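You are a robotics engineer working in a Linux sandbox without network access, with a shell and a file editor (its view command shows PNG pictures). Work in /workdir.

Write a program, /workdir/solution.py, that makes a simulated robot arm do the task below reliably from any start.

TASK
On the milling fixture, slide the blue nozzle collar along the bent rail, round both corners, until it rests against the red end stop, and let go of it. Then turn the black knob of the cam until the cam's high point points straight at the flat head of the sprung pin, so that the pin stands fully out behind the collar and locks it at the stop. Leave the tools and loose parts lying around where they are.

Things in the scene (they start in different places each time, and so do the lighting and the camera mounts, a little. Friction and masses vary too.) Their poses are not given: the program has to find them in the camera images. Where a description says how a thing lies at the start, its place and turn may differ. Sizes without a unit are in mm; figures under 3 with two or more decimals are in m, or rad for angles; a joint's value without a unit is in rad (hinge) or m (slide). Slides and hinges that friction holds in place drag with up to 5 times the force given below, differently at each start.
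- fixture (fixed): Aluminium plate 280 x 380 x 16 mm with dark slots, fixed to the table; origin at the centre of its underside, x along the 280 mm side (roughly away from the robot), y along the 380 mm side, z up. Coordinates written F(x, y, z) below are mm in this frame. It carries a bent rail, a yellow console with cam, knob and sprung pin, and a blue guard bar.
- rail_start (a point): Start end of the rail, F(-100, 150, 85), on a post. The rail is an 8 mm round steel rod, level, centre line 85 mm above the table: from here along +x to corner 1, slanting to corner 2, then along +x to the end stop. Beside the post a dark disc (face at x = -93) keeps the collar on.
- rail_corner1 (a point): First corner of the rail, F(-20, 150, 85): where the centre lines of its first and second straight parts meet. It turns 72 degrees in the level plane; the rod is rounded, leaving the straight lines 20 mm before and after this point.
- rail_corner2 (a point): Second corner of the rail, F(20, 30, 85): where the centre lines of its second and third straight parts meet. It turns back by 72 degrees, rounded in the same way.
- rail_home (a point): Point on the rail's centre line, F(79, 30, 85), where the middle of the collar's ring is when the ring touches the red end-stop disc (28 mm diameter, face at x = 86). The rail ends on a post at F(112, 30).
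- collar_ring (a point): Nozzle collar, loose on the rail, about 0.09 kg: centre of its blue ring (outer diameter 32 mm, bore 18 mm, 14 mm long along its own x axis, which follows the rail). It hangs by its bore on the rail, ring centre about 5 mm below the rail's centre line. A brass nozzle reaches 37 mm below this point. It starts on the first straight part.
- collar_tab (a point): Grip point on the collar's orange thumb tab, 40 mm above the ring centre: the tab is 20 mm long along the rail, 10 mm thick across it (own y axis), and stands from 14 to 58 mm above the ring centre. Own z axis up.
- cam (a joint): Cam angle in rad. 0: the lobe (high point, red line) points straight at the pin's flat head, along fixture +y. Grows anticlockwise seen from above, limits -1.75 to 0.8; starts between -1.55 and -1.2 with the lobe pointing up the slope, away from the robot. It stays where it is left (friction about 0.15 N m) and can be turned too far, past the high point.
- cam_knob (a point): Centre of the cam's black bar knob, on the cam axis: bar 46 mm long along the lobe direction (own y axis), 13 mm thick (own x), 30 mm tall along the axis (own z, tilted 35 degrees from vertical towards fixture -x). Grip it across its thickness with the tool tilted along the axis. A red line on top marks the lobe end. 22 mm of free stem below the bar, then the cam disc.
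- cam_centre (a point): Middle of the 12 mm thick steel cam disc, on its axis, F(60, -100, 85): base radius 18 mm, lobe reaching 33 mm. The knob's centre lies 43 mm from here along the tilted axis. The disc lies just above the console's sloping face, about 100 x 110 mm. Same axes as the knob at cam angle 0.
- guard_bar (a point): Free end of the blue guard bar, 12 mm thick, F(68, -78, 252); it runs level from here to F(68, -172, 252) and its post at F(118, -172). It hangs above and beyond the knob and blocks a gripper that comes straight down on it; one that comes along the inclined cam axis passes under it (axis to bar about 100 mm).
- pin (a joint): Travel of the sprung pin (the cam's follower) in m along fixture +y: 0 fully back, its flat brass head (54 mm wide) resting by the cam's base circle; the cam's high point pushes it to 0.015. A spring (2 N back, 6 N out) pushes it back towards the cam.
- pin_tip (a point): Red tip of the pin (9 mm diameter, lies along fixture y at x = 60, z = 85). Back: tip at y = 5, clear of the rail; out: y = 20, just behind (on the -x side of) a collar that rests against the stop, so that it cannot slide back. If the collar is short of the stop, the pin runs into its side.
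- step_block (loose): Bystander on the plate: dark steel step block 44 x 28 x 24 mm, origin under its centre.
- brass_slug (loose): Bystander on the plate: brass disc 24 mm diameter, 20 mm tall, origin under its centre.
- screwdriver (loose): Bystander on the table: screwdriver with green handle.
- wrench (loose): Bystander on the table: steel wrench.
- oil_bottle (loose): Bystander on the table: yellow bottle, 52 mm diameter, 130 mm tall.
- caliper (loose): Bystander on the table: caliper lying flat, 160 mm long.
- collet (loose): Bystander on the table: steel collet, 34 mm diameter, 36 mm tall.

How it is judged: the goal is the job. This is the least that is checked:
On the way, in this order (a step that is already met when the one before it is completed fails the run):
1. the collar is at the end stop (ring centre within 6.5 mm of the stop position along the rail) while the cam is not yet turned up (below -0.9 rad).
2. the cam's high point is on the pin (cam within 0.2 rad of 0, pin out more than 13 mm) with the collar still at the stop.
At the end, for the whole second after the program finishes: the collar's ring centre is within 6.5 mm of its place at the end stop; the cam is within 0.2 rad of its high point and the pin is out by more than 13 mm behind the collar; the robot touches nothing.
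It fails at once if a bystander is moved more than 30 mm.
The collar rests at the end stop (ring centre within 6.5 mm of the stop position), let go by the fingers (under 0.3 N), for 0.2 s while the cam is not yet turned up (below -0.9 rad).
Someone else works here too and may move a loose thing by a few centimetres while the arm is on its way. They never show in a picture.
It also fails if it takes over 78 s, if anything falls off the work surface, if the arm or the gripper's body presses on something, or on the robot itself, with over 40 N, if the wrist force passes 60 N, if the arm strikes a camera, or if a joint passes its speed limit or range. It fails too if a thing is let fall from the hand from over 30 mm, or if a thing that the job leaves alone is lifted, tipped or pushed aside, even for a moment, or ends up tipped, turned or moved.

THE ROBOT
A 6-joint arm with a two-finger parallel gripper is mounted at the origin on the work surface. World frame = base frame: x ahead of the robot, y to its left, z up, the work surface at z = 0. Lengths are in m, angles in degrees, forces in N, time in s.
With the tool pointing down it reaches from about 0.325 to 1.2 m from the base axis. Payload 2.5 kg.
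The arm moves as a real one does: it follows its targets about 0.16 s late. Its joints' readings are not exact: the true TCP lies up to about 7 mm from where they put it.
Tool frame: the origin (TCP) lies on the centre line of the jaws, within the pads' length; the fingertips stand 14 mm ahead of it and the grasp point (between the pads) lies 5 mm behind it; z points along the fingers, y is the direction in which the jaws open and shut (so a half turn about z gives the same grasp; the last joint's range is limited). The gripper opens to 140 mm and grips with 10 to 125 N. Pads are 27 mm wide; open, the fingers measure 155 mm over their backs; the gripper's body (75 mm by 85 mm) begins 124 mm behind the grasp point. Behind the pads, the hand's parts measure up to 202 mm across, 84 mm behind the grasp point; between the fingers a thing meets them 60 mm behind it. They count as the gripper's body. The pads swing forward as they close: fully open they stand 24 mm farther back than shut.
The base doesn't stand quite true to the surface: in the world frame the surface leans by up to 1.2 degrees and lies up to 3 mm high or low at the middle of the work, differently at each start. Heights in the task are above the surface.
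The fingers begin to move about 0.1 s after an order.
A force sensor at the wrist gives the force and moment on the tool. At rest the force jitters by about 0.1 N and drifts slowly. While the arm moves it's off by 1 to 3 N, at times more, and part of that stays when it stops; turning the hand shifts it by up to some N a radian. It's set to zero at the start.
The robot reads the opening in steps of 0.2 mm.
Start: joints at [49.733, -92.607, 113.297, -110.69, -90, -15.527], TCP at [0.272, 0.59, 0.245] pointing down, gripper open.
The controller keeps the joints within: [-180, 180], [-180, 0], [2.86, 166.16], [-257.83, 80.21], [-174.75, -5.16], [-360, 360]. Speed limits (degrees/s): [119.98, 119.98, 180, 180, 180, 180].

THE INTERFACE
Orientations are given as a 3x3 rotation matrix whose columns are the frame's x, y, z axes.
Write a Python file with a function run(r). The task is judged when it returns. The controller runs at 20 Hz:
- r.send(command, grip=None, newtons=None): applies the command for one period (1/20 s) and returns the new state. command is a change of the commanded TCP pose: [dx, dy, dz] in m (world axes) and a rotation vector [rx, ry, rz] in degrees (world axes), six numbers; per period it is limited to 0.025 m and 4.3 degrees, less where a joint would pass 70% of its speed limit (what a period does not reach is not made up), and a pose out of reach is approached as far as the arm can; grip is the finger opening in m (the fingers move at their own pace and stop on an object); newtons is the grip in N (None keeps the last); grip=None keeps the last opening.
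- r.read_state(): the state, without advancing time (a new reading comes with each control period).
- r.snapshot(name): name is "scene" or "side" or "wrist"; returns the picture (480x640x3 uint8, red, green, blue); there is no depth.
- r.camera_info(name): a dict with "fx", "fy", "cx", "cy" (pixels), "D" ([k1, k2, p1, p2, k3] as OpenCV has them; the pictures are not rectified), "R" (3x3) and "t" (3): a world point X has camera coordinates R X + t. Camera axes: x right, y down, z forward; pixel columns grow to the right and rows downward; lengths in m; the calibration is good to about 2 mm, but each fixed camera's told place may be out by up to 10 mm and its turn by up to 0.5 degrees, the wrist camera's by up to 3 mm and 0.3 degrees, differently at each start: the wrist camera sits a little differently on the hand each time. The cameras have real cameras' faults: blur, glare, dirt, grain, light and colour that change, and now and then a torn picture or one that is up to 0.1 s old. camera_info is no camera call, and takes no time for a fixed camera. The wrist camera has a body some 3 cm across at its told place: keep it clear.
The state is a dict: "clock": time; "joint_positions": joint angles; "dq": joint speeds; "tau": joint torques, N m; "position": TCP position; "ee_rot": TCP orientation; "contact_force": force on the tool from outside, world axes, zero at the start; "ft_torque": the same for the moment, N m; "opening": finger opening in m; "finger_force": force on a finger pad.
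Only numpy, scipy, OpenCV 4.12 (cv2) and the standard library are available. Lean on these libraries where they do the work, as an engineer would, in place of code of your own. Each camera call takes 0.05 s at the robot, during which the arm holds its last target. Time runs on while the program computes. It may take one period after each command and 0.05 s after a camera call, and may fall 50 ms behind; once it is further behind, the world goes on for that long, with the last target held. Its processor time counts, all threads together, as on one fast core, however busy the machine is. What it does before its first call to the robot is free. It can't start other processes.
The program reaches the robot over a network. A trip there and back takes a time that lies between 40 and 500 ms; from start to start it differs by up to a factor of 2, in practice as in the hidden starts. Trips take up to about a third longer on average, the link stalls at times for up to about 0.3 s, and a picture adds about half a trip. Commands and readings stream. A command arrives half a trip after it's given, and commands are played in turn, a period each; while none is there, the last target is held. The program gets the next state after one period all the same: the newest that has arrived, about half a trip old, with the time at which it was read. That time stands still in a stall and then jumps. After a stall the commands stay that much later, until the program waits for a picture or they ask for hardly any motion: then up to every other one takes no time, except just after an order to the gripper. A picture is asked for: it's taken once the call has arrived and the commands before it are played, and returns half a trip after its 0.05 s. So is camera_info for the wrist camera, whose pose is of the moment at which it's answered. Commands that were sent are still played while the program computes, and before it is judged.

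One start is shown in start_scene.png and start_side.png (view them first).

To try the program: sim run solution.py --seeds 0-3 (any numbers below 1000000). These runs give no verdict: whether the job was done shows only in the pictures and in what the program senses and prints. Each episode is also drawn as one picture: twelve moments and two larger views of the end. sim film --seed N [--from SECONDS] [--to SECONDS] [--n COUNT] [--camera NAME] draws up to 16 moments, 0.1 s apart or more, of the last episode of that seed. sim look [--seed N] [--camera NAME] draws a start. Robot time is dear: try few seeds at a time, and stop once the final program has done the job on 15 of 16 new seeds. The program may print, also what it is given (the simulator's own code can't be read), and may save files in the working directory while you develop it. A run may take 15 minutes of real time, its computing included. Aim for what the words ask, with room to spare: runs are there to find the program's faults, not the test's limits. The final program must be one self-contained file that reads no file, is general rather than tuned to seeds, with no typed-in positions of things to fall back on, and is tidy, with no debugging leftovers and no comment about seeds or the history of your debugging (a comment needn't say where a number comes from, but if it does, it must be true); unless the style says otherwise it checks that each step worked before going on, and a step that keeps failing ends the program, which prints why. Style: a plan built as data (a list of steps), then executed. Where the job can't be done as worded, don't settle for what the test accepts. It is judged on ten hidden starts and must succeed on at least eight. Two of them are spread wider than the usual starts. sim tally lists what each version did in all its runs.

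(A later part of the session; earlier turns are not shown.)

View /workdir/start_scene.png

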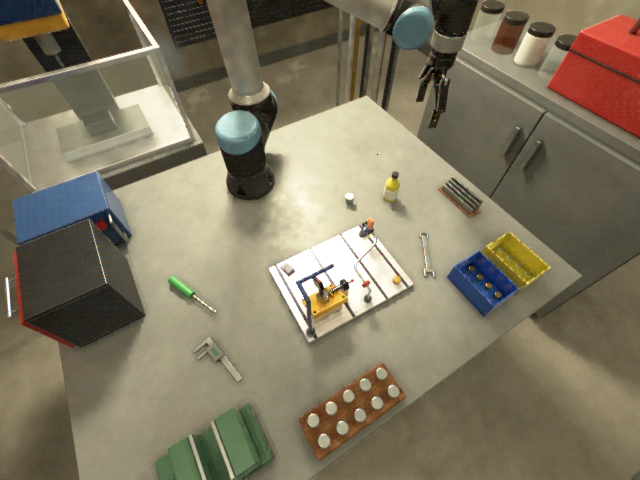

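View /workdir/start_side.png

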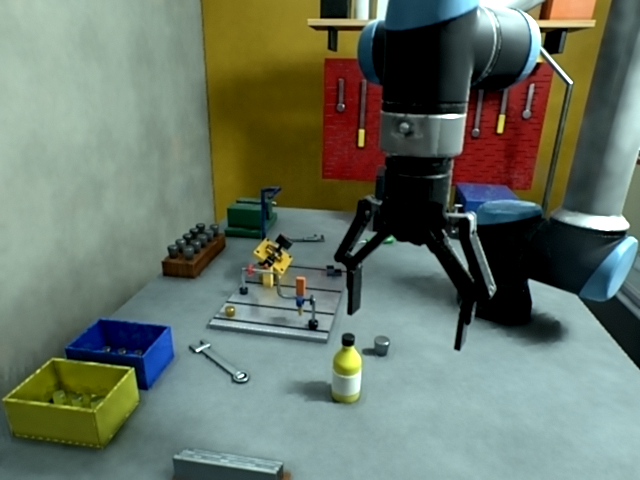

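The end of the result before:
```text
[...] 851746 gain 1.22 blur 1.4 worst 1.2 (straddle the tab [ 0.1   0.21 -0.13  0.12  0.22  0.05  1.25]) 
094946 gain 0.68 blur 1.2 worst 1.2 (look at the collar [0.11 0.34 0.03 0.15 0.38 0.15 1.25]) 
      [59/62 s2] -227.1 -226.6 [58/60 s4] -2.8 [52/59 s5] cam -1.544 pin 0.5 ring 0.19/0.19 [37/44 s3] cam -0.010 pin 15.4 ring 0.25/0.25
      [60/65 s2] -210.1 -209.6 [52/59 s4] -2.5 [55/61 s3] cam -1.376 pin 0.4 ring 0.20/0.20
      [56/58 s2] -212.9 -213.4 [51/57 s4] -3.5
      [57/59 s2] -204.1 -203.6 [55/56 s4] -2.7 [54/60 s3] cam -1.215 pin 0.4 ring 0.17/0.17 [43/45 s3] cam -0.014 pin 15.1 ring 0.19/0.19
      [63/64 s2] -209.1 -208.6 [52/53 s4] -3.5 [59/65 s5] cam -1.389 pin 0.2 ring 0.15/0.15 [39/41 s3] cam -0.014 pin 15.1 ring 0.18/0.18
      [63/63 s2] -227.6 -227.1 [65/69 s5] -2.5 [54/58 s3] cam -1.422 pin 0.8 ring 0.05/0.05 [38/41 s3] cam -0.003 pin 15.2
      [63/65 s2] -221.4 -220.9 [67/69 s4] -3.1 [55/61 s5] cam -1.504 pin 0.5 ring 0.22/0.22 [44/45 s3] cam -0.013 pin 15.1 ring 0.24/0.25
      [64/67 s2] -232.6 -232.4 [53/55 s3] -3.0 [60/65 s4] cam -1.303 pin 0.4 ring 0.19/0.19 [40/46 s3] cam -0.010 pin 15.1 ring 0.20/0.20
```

```bash
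cd /workdir; cat solution.py | sed -n '55,330p'
```

```bash
cd /workdir; cat solution.py | sed -n '330,900p'; awk 'length>110' solution.py
```

```text
    T[:3, 3] = start[:3, 3] + share * shift
    return T


# ------------------------------------------------------------------ the fixture, in its own frame

PLATE_TOP = 16.0
SLOTS = [((-140, y, PLATE_TOP), (140, y, PLATE_TOP)) for y in (-165, -35, 85, 165)]
SLOT_WIDTH = 10.0
GUARD_HEIGHT, GUARD_WIDTH = 252.0, 12.0
GUARD = [((68, -78, GUARD_HEIGHT), (68, -172, GUARD_HEIGHT)),
         ((68, -172, GUARD_HEIGHT), (118, -172, GUARD_HEIGHT))]

CAM = pose((60, -100, 85), (0, -np.radians(35), 0))   # z along the cam's axis, y towards the pin
KNOB_CENTRE, KNOB_TOP = 43.0, 58.0                    # along that axis
KNOB_THICKNESS, KNOB_LINE_LENGTH = 13.0, 22.0
CONSOLE_HEIGHT = 76.0
CONSOLE_OUTLINE = [(22, -155), (104, -155), (104, -45), (22, -45)]

# Small landmarks, each with the area it shows in mm2.
SCREWS, SCREW_AREA = apply(CAM, [(x, y, -8.3) for x in (-42, 40) for y in (-46, 46)]), 40.0
STOP_CENTRE, STOP_AREA = (90.0, 30.0, 85.0), 260.0
PIN_MARK, PIN_MARK_AREA = np.array([60.0, 0.6, 85.0]), 90.0   # the red tip's middle, pin back
PIN_MARK_LENGTH, PIN_STROKE = 10.0, 15.0

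RAIL_CORNERS = np.array([(-100, 150), (-20, 150), (20, 30), (112, 30)], float)
RAIL_HEIGHT, RAIL_ROUNDING, RAIL_HOME_X = 85.0, 20.0, 79.0
RING_RADIUS = 12.5   # midway between bore and outside
BORE_PLAY = 5.0      # how far the hanging ring's centre lies below the rail's
TAB_TOP, TAB_LENGTH, TAB_THICKNESS = 138.0, 20.0, 10.0
TAB_ROUNDING = 1.0   # how far inside its ends the tab's rounded top edges are seen


class Rail:
    """The rail's centre line by distance from its start, smoothed over about a ring's length."""

    def __init__(self):
        line = [RAIL_CORNERS[0]]
        for before, corner, after in zip(RAIL_CORNERS, RAIL_CORNERS[1:], RAIL_CORNERS[2:]):
            a, b = (corner + RAIL_ROUNDING * (p - corner) / np.linalg.norm(p - corner)
                    for p in (before, after))
            line += [(1 - t) ** 2 * a + 2 * t * (1 - t) * corner + t * t * b
                     for t in np.linspace(0, 1, 21)]
        line = np.array(line + [RAIL_CORNERS[-1]])
        run = np.r_[0, np.linalg.norm(np.diff(line, axis=0), axis=1).cumsum()]
        step = 0.25
        self.s = np.arange(0, run[-1], step)
        self.x, self.y = (gaussian_filter1d(np.interp(self.s, run, c), 3 / step) for c in line.T)
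        self.heading = np.arctan2(np.gradient(self.y), np.gradient(self.x))
        self.curvature = gaussian_filter1d(np.abs(np.gradient(self.heading, step)), 3 / step)
        self.home = float(np.interp(RAIL_HOME_X, self.x, self.s))

    def frame(self, s, height):
        """The frame at `height` above the table over the rail, with x along the rail."""
        x, y, heading = (np.interp(s, self.s, c) for c in (self.x, self.y, self.heading))
        return pose((x, y, height), (0, 0, heading))


RAIL = Rail()


# ------------------------------------------------------------------ pictures

class View:
    """A picture with its camera model, and maps of how much each pixel has of a colour."""

    def __init__(self, picture, info):
        self.picture = picture
        self.focal = np.array([info["fx"], info["fy"]])
        self.centre = np.array([info["cx"], info["cy"]])
        self.distortion = np.asarray(info["D"], float)
        self.told = np.eye(4)
        self.told[:3, :3], self.told[:3, 3] = info["R"], 1000 * np.asarray(info["t"])

    def project(self, frame, points, mount):
        """Pixels of points given in `frame`; `mount` corrects the camera's told pose."""
        X = apply(mount @ self.told @ frame, points)
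        xy = np.clip(X[..., :2] / np.maximum(X[..., 2:], 1.0), -1.05, 1.05)
        x, y = xy[..., 0], xy[..., 1]
        k1, k2, p1, p2, k3 = self.distortion
        rr = x * x + y * y
        radial = 1 + rr * (k1 + rr * (k2 + rr * k3))
        u = x * radial + 2 * p1 * x * y + p2 * (rr + 2 * x * x)
        v = y * radial + 2 * p2 * x * y + p1 * (rr + 2 * y * y)
        return np.stack([u, v], -1) * self.focal + self.centre

    def rectify(self, layer, frame, xs, ys, mount):
        """A layer as it lies on the xy plane of `frame`: columns at xs, rows at ys."""
        X, Y = np.meshgrid(xs, ys)
        return sample(layer, self.project(frame, np.dstack([X, Y, np.zeros_like(X)]), mount))

    @cached_property
    def rgb(self):
        """White-balanced on the grey table and plate, which fill most of any picture."""
        rgb = cv2.GaussianBlur(self.picture.astype(np.float32), (0, 0), 0.7)
        some = rgb[::8, ::8].reshape(-1, 3) + 1
        some = some[(some.max(1) < 250) & (some.min(1) > np.percentile(some.min(1), 30))]
        if len(some):
            grey = np.median(some / some.mean(1, keepdims=True), 0).astype(np.float32)
            rgb = np.minimum(rgb / grey, 255 / grey.max())   # burnt-out white stays white
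        return cv2.split(rgb)

    @cached_property
    def brightness(self):
        r, g, b = self.rgb
        return np.maximum(r, np.maximum(g, b))

    def relative(self, excess):
        """A difference between channels as a share of the brightness, so that shade matters little."""
        return excess.clip(0) / (self.brightness + 20)

    @cached_property
    def red(self):
        r, g, b = self.rgb
        return self.relative(r - g - 2 * (g - b).clip(0))

    @cached_property
    def orange(self):
        """Broad, since orange turns to red in the hand's shadow and to yellow in glare."""
        r, g, b = self.rgb
        return self.relative(r - (g + b) / 2)

    @cached_property
    def yellow(self):
        r, g, b = self.rgb
        return self.relative(np.minimum(r, g) - b - 0.5 * np.abs(r - g))

    @cached_property
    def blue(self):
        r, g, b = self.rgb
        return self.relative(np.minimum(b - r, 2 * (b - g)))

    @cached_property
    def dark(self):
        """How much darker a pixel is than what surrounds it."""
        return gaps(self.brightness, 23, 5)

    @cached_property
    def holes(self):
        """Small gaps in yellow."""
        return gaps(self.yellow * self.brightness, 19, 30)


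def gaps(layer, size, noise):
    """Relative depth of the dips in a layer that are narrower than `size` pixels."""
    filled = cv2.morphologyEx(layer, cv2.MORPH_CLOSE, np.ones((size, size), np.uint8))
    return (filled - layer) / (filled + noise)


def sample(layer, pixels):
    return cv2.remap(layer, pixels.astype(np.float32), None, cv2.INTER_LINEAR)


def blobs(layer, floor, share=0.5):
    """The (column, row) lists of the patches that reach `floor` and a share of the layer's peak."""
    mask = (layer > max(floor, share * float(layer.max()))).astype(np.uint8)
    count, labels = cv2.connectedComponents(mask)
    return [np.argwhere(labels == i)[:, ::-1] for i in range(1, count)]


# ------------------------------------------------------------------ finding the fixture

def stencil(shapes, width, yaw, cell, half):
    """Matched filter for lines of a width (None: filled outlines), turned by `yaw`."""
    drawn = np.zeros((2 * half + 1, 2 * half + 1), np.uint8)
    turn = pose(rotvec=(0, 0, yaw))[:2, :2]
    for shape in shapes:
        corners = np.array(shape, float)[:, :2] @ turn.T / cell + half
        corners = [np.round(16 * corners).astype(np.int32)]
        if width is None:
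            cv2.fillPoly(drawn, corners, 255, cv2.LINE_AA, 4)
        else:
            cv2.polylines(drawn, corners, False, 255, max(1, int(width / cell)), cv2.LINE_AA, 4)
    drawn = drawn.astype(np.float32)
    drawn -= cv2.GaussianBlur(drawn, (0, 0), 3 if width else 6)
    return drawn / drawn.clip(0).sum()


def search_fixture(view, level, reach, yaws, cell):
    """The pose, within `reach` of the frame `level`, at which slots, console and guard bar match."""
    half = int(np.ceil(250 / cell))
    steps = half + int(reach / cell)
    grid = np.arange(-steps, steps + 1) * cell
    parts = [(view.rectify(layer, level @ pose((0, 0, height)), grid, grid, np.eye(4)), shapes, width)
             for layer, height, shapes, width in ((view.dark, PLATE_TOP, SLOTS, SLOT_WIDTH),
                                                  (view.yellow, CONSOLE_HEIGHT, [CONSOLE_OUTLINE], None),
                                                  (view.blue, GUARD_HEIGHT, GUARD, GUARD_WIDTH))]
    matches = []
    for yaw in yaws:
        score = sum(cv2.matchTemplate(flat, stencil(shapes, width, yaw, cell, half), cv2.TM_CCORR)
                    .clip(0) ** 0.5 for flat, shapes, width in parts)
        _, peak, _, (column, row) = cv2.minMaxLoc(score)
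        matches.append((peak, grid[column + half], grid[row + half], yaw))
    peak, x, y, yaw = max(matches)
    require(peak > 0.75, f"nothing in the picture looks like the fixture (match {peak:.2f})")
    return level @ pose((x, y, 0), (0, 0, yaw))


def measure_strip(view, layer, ends, width, fixture, mount, radius):
    """Where the middle of a straight strip is seen, as rows of (point, pixel, normal)."""
    a, b = np.array(ends, float)
    length = np.linalg.norm(b - a)
    along = (b - a) / length
    points = a + np.arange(14.0, length - 12, 12.0)[:, None] * along
    pixels = view.project(fixture, points, mount)
    tangents = view.project(fixture, points + along, mount) - pixels
    normals = tangents[:, ::-1] * (1, -1) / (np.linalg.norm(tangents, axis=1, keepdims=True) + 1e-9)
    edge = view.project(fixture, points + np.cross(along, (0, 0, width / 2)), mount) - pixels
    half_widths = np.abs((edge * normals).sum(1))
    step = 0.25
    offsets = np.arange(-radius - 25, radius + 25, step)
    shifts = np.arange(-radius, radius + step, step)
    across = pixels[:, None] + offsets[:, None] * normals[:, None]
    profiles = np.mean([sample(layer, across + mm * tangents[:, None]) for mm in (-4, -2, 0, 2, 4)], 0)
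    slopes = gaussian_filter1d(profiles, 1.2 / step, order=1) / step
    rows = []
    for point, pixel, normal, half, slope in zip(points, pixels, normals, half_widths, slopes):
        rising = np.interp(shifts - half, offsets, slope).clip(0)
        falling = np.interp(shifts + half, offsets, -slope).clip(0)
        match = np.sqrt(rising * falling)
        k = int(match.argmax())
        if match[k] > 0.03 and 0 < k < len(shifts) - 1:
            before, peak, after = match[k - 1:k + 2]
            shift = shifts[k] + step * (after - before) / (2 * (2 * peak - before - after) + 1e-9)
            rows.append(np.r_[point, pixel + shift * normal, normal])
    return rows


def find_spot(view, layer, point, area, fixture, mount, radius):
    """The middle pixel of a patch of about `area` mm2 within `radius` pixels of a point, or None."""
    pixel = view.project(fixture, point, mount)
    expected = area * (view.focal[0] / apply(view.told @ fixture, point)[2]) ** 2
    margin = np.sqrt(expected)
    if (pixel < margin).any() or (pixel > np.array(layer.shape[::-1]) - margin).any():
        return None
    half = int(radius + 1.3 * margin)
    corner = np.round(pixel) - half
    window = np.dstack(np.meshgrid(*[np.arange(2 * half + 1)] * 2)) + corner
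    middles = [patch.mean(0) + corner for patch in blobs(sample(layer, window), 0.12)
               if 0.5 < len(patch) / expected < 2.2]
    middles = [m for m in middles if np.linalg.norm(m - pixel) < radius]
    return min(middles, key=lambda m: np.linalg.norm(m - pixel), default=None)


def measure_landmarks(view, fixture, mount, radius):
    """Rows of (fixture point, pixel it is seen at, direction in which that pixel counts)."""
    rows = []
    for layer, lines, width in ((view.dark, SLOTS, SLOT_WIDTH), (view.blue, GUARD, GUARD_WIDTH)):
        for ends in lines:
            rows += measure_strip(view, layer, ends, width, fixture, mount, radius)
    spots = [(view.holes, screw, SCREW_AREA) for screw in SCREWS]
    spots += [(view.red, STOP_CENTRE, STOP_AREA), (view.red, PIN_MARK, PIN_MARK_AREA)]
    for layer, point, area in spots:
        pixel = find_spot(view, layer, point, area, fixture, mount, radius)
        if pixel is not None:
            rows += [np.r_[point, pixel, axis] for axis in np.eye(2)]
    return np.reshape(rows, (-1, 7))


def fit_fixture(views, guess, told_mount, radii, doubt):
    """The fixture's pose and the camera's mount that best explain the landmarks in the views.

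    `doubt` says how far off the two may be: shift and turn of the fixture, then of the mount.
    Landmarks are looked for afresh within each of the `radii`, in pixels.
    """
    scale = np.repeat(doubt, 3)

    def unpack(x):
        x = x * scale
        return guess @ pose(x[:3], x[3:6]), pose(x[6:9], x[9:]) @ told_mount

    def misses(x):
        fixture, mount = unpack(x)
        return [((view.project(fixture, rows[:, :3], mount) - rows[:, 3:5]) * rows[:, 5:]).sum(1)
                for view, rows in zip(views, measured)]
```

```text

    x = np.zeros(12)
    for radius in radii:
        measured = [measure_landmarks(view, *unpack(x), radius) for view in views]
        x = least_squares(lambda x: np.concatenate(misses(x) + [0.5 * x]), x,
                          loss="soft_l1", f_scale=0.5, max_nfev=25).x
    for miss in misses(x):
        good = int((np.abs(miss) < 1).sum())
        require(good >= max(20, 0.6 * len(miss)), f"only {good} of {len(miss)} landmarks fit")
    return unpack(x)


# ------------------------------------------------------------------ finding the moving parts

def find_collar(view, fixture, mount, near):
    """The collar's distance along the rail, from the rear edge of its tab's top.

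    The camera is ahead of the tab, so that edge is part of the outline whatever the
    tab's other faces look like.
    """
    cell = 0.25
    xs, ys = np.arange(-48, 48, cell), np.arange(-13, 13, cell)
    flat = view.rectify(view.orange, fixture @ RAIL.frame(near, TAB_TOP), xs, ys, mount)
    flat = cv2.morphologyEx(flat, cv2.MORPH_OPEN, np.ones((17, 17), np.uint8))
    tab = max(blobs(flat, 0.1, 0.2), key=len, default=np.empty((0, 2), int))
    wide = np.flatnonzero(np.bincount(tab[:, 0]) * cell > TAB_THICKNESS / 2)
    require(len(wide) * cell > 0.8 * TAB_LENGTH and wide[0] > 0, "the collar's tab is not seen")
    rear = slice(max(0, wide[0] - int(2 / cell)), wide[0] + int(6 / cell))
    profile = flat[:, rear].max(0)
    edge = xs[rear][np.argmax(profile > profile.max() / 2)]
    return near + edge + TAB_LENGTH / 2 - TAB_ROUNDING


def ring_blueness(view, fixture, mount, s):
    """How blue the picture is where the ring would hang at a distance along the rail."""
    turn, along = np.meshgrid(np.linspace(0, 2 * np.pi, 24, endpoint=False), (-5, 0, 5))
    ring = np.dstack([along, RING_RADIUS * np.cos(turn), RING_RADIUS * np.sin(turn)])
    frame = fixture @ RAIL.frame(s, RAIL_HEIGHT - BORE_PLAY)
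    return float(sample(view.blue, view.project(frame, ring, mount)).mean())


def find_cam_angle(view, fixture, mount):
    """The cam's angle, from the red line that runs on the knob from the axis towards the lobe."""
    cell = 0.25
    grid = np.arange(-27, 27, cell)
    flat = view.rectify(view.red, fixture @ CAM @ pose((0, 0, KNOB_TOP)), grid, grid, mount)
    lines = [grid[patch] for patch in blobs(flat, 0.1) if len(patch) * cell ** 2 > 30]
    require(lines, "the knob's red line is not seen")
    line = min(lines, key=lambda points: np.linalg.norm(points, axis=1).min())
    line = line[np.linalg.norm(line, axis=1) < KNOB_LINE_LENGTH + 2]
    require(len(line) * cell ** 2 > 30, "the knob's red line is not seen")
    direction = cv2.fitLine(line.astype(np.float32), cv2.DIST_L2, 0, 0.01, 0.01)[:2, 0]
    direction = direction * np.sign(direction @ line.mean(0))
    require(np.linalg.norm(line.mean(0) - direction * KNOB_LINE_LENGTH / 2) < 4,
            "the knob's red line does not start at the cam's axis")
    return float(np.arctan2(-direction[0], direction[1]))


def find_pin_travel(view, fixture, mount):
    """How far the pin stands out, from its red tip."""
    cell = 0.25
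    travels = np.arange(-8, PIN_STROKE + 9, cell)
    flat = view.rectify(view.red, fixture @ pose(PIN_MARK), np.arange(-4, 4.1), travels, mount)
    redness = uniform_filter1d(flat.mean(1), int(PIN_MARK_LENGTH / cell), mode="constant")
    require(redness.max() > 0.04, "the pin's tip is not seen")
    return float(travels[redness > 0.9 * redness.max()].mean())


# ------------------------------------------------------------------ the arm

PERIOD = 0.05
TRAVEL_SPEED, NEAR_SPEED, TURN_SPEED = 400.0, 70.0, 1.2   # peaks, in mm/s and rad/s
TRAVEL_FORCE, NEAR_FORCE, HOLDING_FORCE = 25.0, 15.0, 35.0   # a motion is given up above these
FORCE_NOISE = 3.0   # the hand gives way only to forces beyond this
# mm/s that it gives way per N, along the tool's axes. The force arrives late, so the rate
# must be low to stay stable, most of all along the fingers, where a grip is stiffest.
GIVE = np.array([0.05, 0.05, 0.012])
MOST_GIVE = 6.0


class Arm:
    """Streams pose targets to the robot, and keeps its force sensor's errors out of the force."""

    def __init__(self, robot):
        self.robot = robot
        self.state = robot.read_state()
        self.target = self.measured()
        self.give = np.zeros(3)   # how far the hand has given way to contact forces
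        self.free_readings = [(self.target[:3, :3], np.zeros(3))]
        self.hand_bias = np.zeros(3)
        self.zero = np.zeros(3)
        self.recent = deque([np.zeros(3)], maxlen=4)

    def measured(self):
        T = np.eye(4)
        T[:3, :3], T[:3, 3] = self.state["ee_rot"], 1000 * np.asarray(self.state["position"])
        return T

    @property
    def opening(self):
        return 1000 * self.state["opening"]

    @property
    def force(self):
        return np.mean(self.recent, 0) - self.zero

    def step(self, target, **grip):
        """One control period. Returns whether a new reading came."""
        shift, turn = difference(self.target, target)
        clock = self.state["clock"]
        self.state = self.robot.send(np.r_[shift / 1000, np.degrees(turn)], **grip)
        self.target = target
        fresh = self.state["clock"] > clock
        if fresh:
            self.recent.append(self.state["contact_force"] - self.measured()[:3, :3] @ self.hand_bias)
        return fresh

    def wait(self, readings):
        for _ in range(readings + 20):
            readings -= self.step(self.target)
            if readings <= 0:
                return

    def settle(self):
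        """Wait until the arm is at its target, or has come to rest short of it."""
        resting = 0
        for _ in range(60):
            if self.step(self.target):
                shift, turn = difference(self.measured(), self.target)
                resting = resting + 1 if np.abs(self.state["dq"]).max() < 0.4 else 0
                if resting >= (1 if np.linalg.norm(np.r_[shift, 300 * turn]) < 0.3 else 14):
                    return

    def tare(self):
        """With the hand free and at rest: learn the bias that turns with it, and zero the rest."""
        self.wait(self.recent.maxlen)
        R = self.measured()[:3, :3]
        reading = np.mean(self.recent, 0) + R @ self.hand_bias
        self.free_readings.append((R, reading))
        turns = [turned - self.free_readings[0][0] for turned, _ in self.free_readings]
        self.hand_bias = np.linalg.lstsq(np.vstack(turns + [0.1 * np.eye(3)]),
                                         np.concatenate([f for _, f in self.free_readings] + [np.zeros(3)]),
                                         rcond=None)[0]
        self.zero = reading - R @ self.hand_bias
        self.recent.extend([self.zero] * self.recent.maxlen)

    def glide(self, goal, speed, limit):
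        """Send a smooth straight motion to the goal, giving up above a force."""
        start = self.target
        if np.allclose(start, goal):
            return
        shift, turn = difference(start, goal)
        seconds = max(0.4, 1.5 * np.linalg.norm(shift) / speed, 1.5 * np.linalg.norm(turn) / TURN_SPEED)
        for t in np.linspace(0, 1, int(np.ceil(seconds / PERIOD)) + 1)[1:]:
            self.step(between(start, goal, t * t * (3 - 2 * t)))
            require(np.linalg.norm(self.force) < limit, "the hand ran into something")

    def move(self, goal, speed=TRAVEL_SPEED, limit=TRAVEL_FORCE):
        """Go to the goal and check that the arm got there."""
        self.glide(goal, speed, limit)
        self.settle()
        shift, turn = difference(self.measured(), goal)
        if np.linalg.norm(np.r_[shift, 100 * turn]) > 2:
            self.target = self.measured()
            raise StepFailed("the arm did not reach its goal")

    def comply(self, nominal, **grip):
        """One period at a pose, giving way to the force on the hand."""
        force = self.force
        size = np.linalg.norm(force)
        require(size < HOLDING_FORCE, "the force on the hand grew too large")
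        if size > FORCE_NOISE:
            R = nominal[:3, :3]
            self.give += PERIOD * (1 - FORCE_NOISE / size) * R @ (GIVE * (R.T @ force))
        require(np.linalg.norm(self.give) < MOST_GIVE, "the part is not where it was seen")
        self.step(pose(self.give) @ nominal, **grip)

    def follow(self, path, start, end, speed):
        """Comply along the poses path(u) at the rate speed(u), slowing down under force."""
        u, rate, held_up = start, 0.0, 0.0
        while u != end:
            ease = np.clip((20 - np.linalg.norm(self.force)) / 12, 0, 1)
            held_up += PERIOD * (1 - ease)
            require(held_up < 4, "the part is stuck")
            pickup = 3 * speed(u)
            rate = min(rate + pickup * PERIOD, ease * speed(u), np.sqrt(2 * pickup * abs(end - u)))
            u = end if abs(end - u) <= rate * PERIOD else u + np.sign(end - u) * rate * PERIOD
            self.comply(path(u))

    def fingers(self, opening, newtons=None):
        """Order an opening, and wait until the fingers have it or have stopped on something."""
        self.step(self.target, grip=opening / 1000, newtons=newtons)
        start, seen = self.opening, deque(maxlen=4)
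        for count in range(40):
            if self.step(self.target):
                seen.append(self.opening)
                begun = abs(self.opening - start) > 1 or count > 24
                if abs(self.opening - opening) < 0.7 or (begun and len(seen) == 4 and np.ptp(seen) < 0.3):
                    return

    def look(self, camera="wrist"):
        """The median of three pictures, which drops a torn or stale one."""
        a, b, c = (self.robot.snapshot(camera) for _ in range(3))
        median = np.maximum(np.minimum(a, b), np.minimum(np.maximum(a, b), c))
        return View(median, self.robot.camera_info(camera))


# ------------------------------------------------------------------ the steps

HAND_DOWN = pose(rotvec=(np.pi, 0, 0))    # fingers along -z, camera on the +x side
WORK_AREA, WORK_AREA_REACH = pose((650, 0, 0)), 350.0
SURVEY_POINT = (-25, 15, 305)             # the fingertips stay above the guard bar
TAB_GRIP, TAB_HOVER = 121.0, 172.0        # heights of the TCP above the table
KNOB_GRIP, KNOB_HOVER = KNOB_CENTRE - 2, KNOB_CENTRE + 80   # the TCP along the cam's axis
VANTAGES = [(0, 0, 0), (-25, 0, -10), (20, 0, -30)]   # shifts of a viewpoint, in the tool frame
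OPEN = 46.0                               # wide enough for the parts, slim enough for the guard bar
LIGHT_NEWTONS, TAB_NEWTONS, KNOB_NEWTONS = 12.0, 40.0, 60.0
SLIDE_SPEED, CORNER_SPEED, CREEP_SPEED, CAM_SPEED = 35.0, 0.55, 3.0, 0.45   # mm/s, rad/s, mm/s, rad/s
STOP_FORCE = 3.0
SEATING_LIFT = 1.0         # low enough to let go, high enough not to rub on the rail
SEATED = RAIL.home - 3.0   # the tab is 3 mm longer than the ring each way, and meets the stop first
SEAT_TOLERANCE, CAM_TOLERANCE, PIN_TOLERANCE = 2.2, 0.07, 1.5


class Job:
    """What is known so far, and the steps that find out more or act on it."""

    def __init__(self, robot):
        self.arm = Arm(robot)
        self.fixture = None
        self.mount = np.eye(4)
        self.collar = 37.0      # along the rail; at first the middle of the straight it starts on
        self.cam = -np.pi / 2   # at first the lobe's rough direction, up the slope
        self.way_out = None     # where the hand withdraws to while it is round a part

    def over_rail(self, s, height):
        return self.fixture @ RAIL.frame(s, height) @ HAND_DOWN

    def on_cam_axis(self, angle, height):
        return self.fixture @ CAM @ pose((0, 0, height), (0, 0, angle + np.pi / 2)) @ HAND_DOWN

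    def observe(self, hover, *finders):
        """What the finders see from a pose, or from beside it if glare or shadow is in the way.

        The fixture is fitted again in the same picture: the arm's errors change as it moves.
        """
        for offset in VANTAGES:
            self.arm.move(hover @ pose(offset), TRAVEL_SPEED / 2)
            view = self.arm.look()
            try:
                self.fixture, _ = fit_fixture([view], self.fixture, self.mount, (7, 3), (2, 0.005, 0, 0))
                return [find(view, self.fixture, self.mount) for find in finders]
            except StepFailed as failure:
                complaint = f"{failure}, from any of {len(VANTAGES)} viewpoints"
        raise StepFailed(complaint)

    def require_held(self, thickness, name):
        """The opening reads a little less than the part's thickness, as the fingers yield."""
        require(-4.5 < self.arm.opening - thickness < 2,
                f"the {name} is not held (opening {self.arm.opening:.1f} mm)")

    def let_go(self):
        """Open the fingers and withdraw, if they are round a part."""
        if self.way_out is not None:
            self.arm.fingers(OPEN)
            require(self.arm.opening > OPEN - 5, "the fingers did not open")
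            self.arm.move(self.way_out(), 2 * NEAR_SPEED, HOLDING_FORCE)
            self.arm.give, self.way_out = np.zeros(3), None

    def find_fixture(self):
        self.fixture = search_fixture(self.arm.look("scene"), WORK_AREA, WORK_AREA_REACH,
                                      np.radians(np.arange(-51, 52, 3)), 5.0)

    def survey_fixture(self):
        views = []
        for yaw in (np.pi / 2, 0):
            self.arm.move(self.fixture @ pose(SURVEY_POINT, (0, 0, yaw)) @ HAND_DOWN)
            self.arm.tare()
            views.append(self.arm.look())
        self.fixture = search_fixture(views[1], self.fixture, 90, np.radians(np.arange(-9, 10)), 3.0)
        self.fixture, self.mount = fit_fixture(views, self.fixture, np.eye(4), (12, 6, 3),
                                               (15, 0.03, 2, 0.003))

    def look_at_collar(self):
        self.arm.step(self.arm.target, grip=OPEN / 1000)
        self.collar, = self.observe(self.over_rail(self.collar, TAB_HOVER),
                                    partial(find_collar, near=self.collar))

    def straddle_tab(self):
        """Bring the open fingers round the tab, and follow it if it has been moved."""
        self.arm.glide(self.over_rail(self.collar, TAB_HOVER), NEAR_SPEED, TRAVEL_FORCE)
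        self.way_out = lambda: self.over_rail(self.collar, TAB_HOVER)
        for _ in range(3):
            self.arm.move(self.over_rail(self.collar, TAB_GRIP), NEAR_SPEED, NEAR_FORCE)
            self.arm.tare()
            try:
                seen = find_collar(self.arm.look(), self.fixture, self.mount, self.collar)
            except StepFailed:
                return   # hidden by the hand's shadow; the grip will show whether it is there
            off, self.collar = seen - self.collar, seen
            if abs(off) < 2:
                return
        raise StepFailed("the tab does not stay between the fingers")

    def grip_tab(self):
        self.arm.fingers(TAB_THICKNESS + 10, TAB_NEWTONS)
        self.arm.fingers(0)
        self.require_held(TAB_THICKNESS, "tab")

    def raise_collar(self, start, end):
        """Move the held collar between two heights above where it hangs."""
        self.arm.follow(lambda lift: self.over_rail(self.collar, TAB_GRIP + lift), start, end, lambda _: 10.0)
        self.require_held(TAB_THICKNESS, "tab")

    def slide_collar(self):
        """Carry the collar to just short of the stop, its bore clear of the rail."""
        def path(s):
            self.collar = s
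            return self.over_rail(s, TAB_GRIP + BORE_PLAY)

        def speed(s):
            return 1 / np.hypot(1 / SLIDE_SPEED, np.interp(s, RAIL.s, RAIL.curvature) / CORNER_SPEED)

        self.arm.follow(path, self.collar, SEATED - 5, speed)
        self.require_held(TAB_THICKNESS, "tab")

    def seat_collar(self):
        """Creep on until the stop is felt, then ease off until the collar only touches it."""
        arm = self.arm
        ahead = self.fixture[:3, 0]
        arm.settle()
        arm.wait(arm.recent.maxlen)
        free = arm.force @ ahead

        def creep(speed):
            self.collar += speed * PERIOD
            arm.comply(self.over_rail(self.collar, TAB_GRIP + SEATING_LIFT))

        while free - arm.force @ ahead < STOP_FORCE:
            require(self.collar < RAIL.home + 5, "the stop is not felt")
            creep(CREEP_SPEED)
        arm.settle()
        for _ in range(30):
            if free - arm.force @ ahead < STOP_FORCE:
                break
            creep(-CREEP_SPEED / 3)
        self.require_held(TAB_THICKNESS, "tab")

    def check_collar(self):
        self.look_at_collar()
        gap = RAIL.home - self.collar
        require(abs(self.collar - SEATED) < SEAT_TOLERANCE, f"the ring lies {gap:.1f} mm from the stop")
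        print(f"ring {gap:.1f} mm from the stop")

    def check_collar_stayed(self):
        """From over the knob: the ring must not show up anywhere short of the stop."""
        view = self.arm.look()
        places = SEATED - np.arange(0, 60, 2.0)
        blueness = np.array([ring_blueness(view, self.fixture, self.mount, s) for s in places])
        self.collar = places[blueness.argmax()] if blueness.max() > 1.25 * blueness[0] + 0.02 else SEATED
        require(self.collar == SEATED, "the collar has left the stop")

    def go_beside_guard(self):
        """The pose between rail and knob: tilted as the cam's axis, clear of the guard bar's end."""
        beside = self.fixture[:3, :3] @ (0, RAIL.y[-1] - CAM[1, 3], 0)
        self.arm.move(pose(beside) @ self.on_cam_axis(self.cam, KNOB_HOVER))

    def look_at_knob(self):
        self.cam, = self.observe(self.on_cam_axis(self.cam, KNOB_HOVER), find_cam_angle)

    def grip_knob(self):
        """Grip lightly, then ever more firmly, while the hand centres itself on the knob."""
        arm = self.arm
        arm.glide(self.on_cam_axis(self.cam, KNOB_HOVER), NEAR_SPEED, TRAVEL_FORCE)
        self.way_out = lambda: self.on_cam_axis(self.cam, KNOB_HOVER)
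        arm.move(self.on_cam_axis(self.cam, KNOB_GRIP), 1.5 * NEAR_SPEED, NEAR_FORCE)
        arm.tare()
        arm.fingers(KNOB_THICKNESS + 10, LIGHT_NEWTONS)
        for newtons in np.interp(np.arange(44), (12, 36), (LIGHT_NEWTONS, KNOB_NEWTONS)):
            arm.comply(self.on_cam_axis(self.cam, KNOB_GRIP), grip=0.0, newtons=newtons)
        self.require_held(KNOB_THICKNESS, "knob")

    def turn_cam(self):
        def path(angle):
            self.cam = angle
            return self.on_cam_axis(angle, KNOB_GRIP)

        self.arm.follow(path, self.cam, 0.0, lambda _: CAM_SPEED)
        self.arm.settle()
        self.require_held(KNOB_THICKNESS, "knob")

    def check_lock(self):
        self.cam, travel = self.observe(self.on_cam_axis(self.cam, KNOB_HOVER),
                                        find_cam_angle, find_pin_travel)
        require(abs(self.cam) < CAM_TOLERANCE, f"the cam stands at {self.cam:.2f} rad")
        require(travel > PIN_STROKE - PIN_TOLERANCE, f"the pin is out by only {travel:.1f} mm")
        print(f"cam at {self.cam:.3f} rad, pin out by {travel:.1f} mm")


# ------------------------------------------------------------------ the plan

class Step(NamedTuple):
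    name: str
    action: Callable
    seconds: float                    # it is begun only if this much time is left
    resume: str = ""                  # the step to go back to if it fails; itself if empty
    args: tuple = ()
    back_off: Callable = Job.let_go   # what is done first if it fails


AT_COLLAR, AT_KNOB = "look at the collar", "look at the knob"
PLAN = [
    Step("find the fixture", Job.find_fixture, 3),
    Step("survey the fixture", Job.survey_fixture, 9),
    Step(AT_COLLAR, Job.look_at_collar, 3),
    Step("straddle the tab", Job.straddle_tab, 4, AT_COLLAR),
    Step("grip the tab", Job.grip_tab, 2, AT_COLLAR),
    Step("lift the bore off the rail", Job.raise_collar, 1, AT_COLLAR, args=(0.0, BORE_PLAY)),
    Step("slide round both corners", Job.slide_collar, 11, AT_COLLAR),
    Step("lower the collar", Job.raise_collar, 1, AT_COLLAR, args=(BORE_PLAY, SEATING_LIFT)),
    Step("seat the collar on the stop", Job.seat_collar, 6, AT_COLLAR),
    Step("let go of the collar", Job.let_go, 0),
    Step("check the collar", Job.check_collar, 1, AT_COLLAR),
    Step("tilt the hand", Job.go_beside_guard, 3),
    Step(AT_KNOB, Job.look_at_knob, 3),
    Step("check that the pin's way is clear", Job.check_collar_stayed, 1, AT_COLLAR,
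         back_off=Job.go_beside_guard),
    Step("grip the knob", Job.grip_knob, 7, AT_KNOB),
    Step("turn the cam", Job.turn_cam, 5, AT_KNOB),
    Step("let go of the knob", Job.let_go, 0),
    Step("check the cam and the pin", Job.check_lock, 1, AT_KNOB),
    Step("check the locked collar", Job.check_collar_stayed, 1),
]
TRIES = 3
DEADLINE = 75.0   # s; leaves time to let go and withdraw


def execute(job, plan):
    """Work through the plan. Returns why it was given up, or None."""
    names = [step.name for step in plan]
    failures = Counter()
    index = 0
    while index < len(plan):
        step = plan[index]
        if job.arm.state["clock"] + step.seconds > DEADLINE:
            job.let_go()
            return f"no time left to {step.name}"
        try:
            step.action(job, *step.args)
            index += 1
        except StepFailed as failure:
            print(f"{job.arm.state['clock']:.1f} s: could not {step.name}: {failure}")
            failures[step.name] += 1
            step.back_off(job)
            if failures[step.name] >= TRIES:
                return f"could not {step.name} in {TRIES} tries: {failure}"
            index = names.index(step.resume or step.name)
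    return None


def run(r):
    try:
        reason = execute(Job(r), PLAN)
    except StepFailed as failure:
        reason = f"could not withdraw the hand: {failure}"
    print(f"stopped: {reason}" if reason else "done: the collar is locked at the stop")
```

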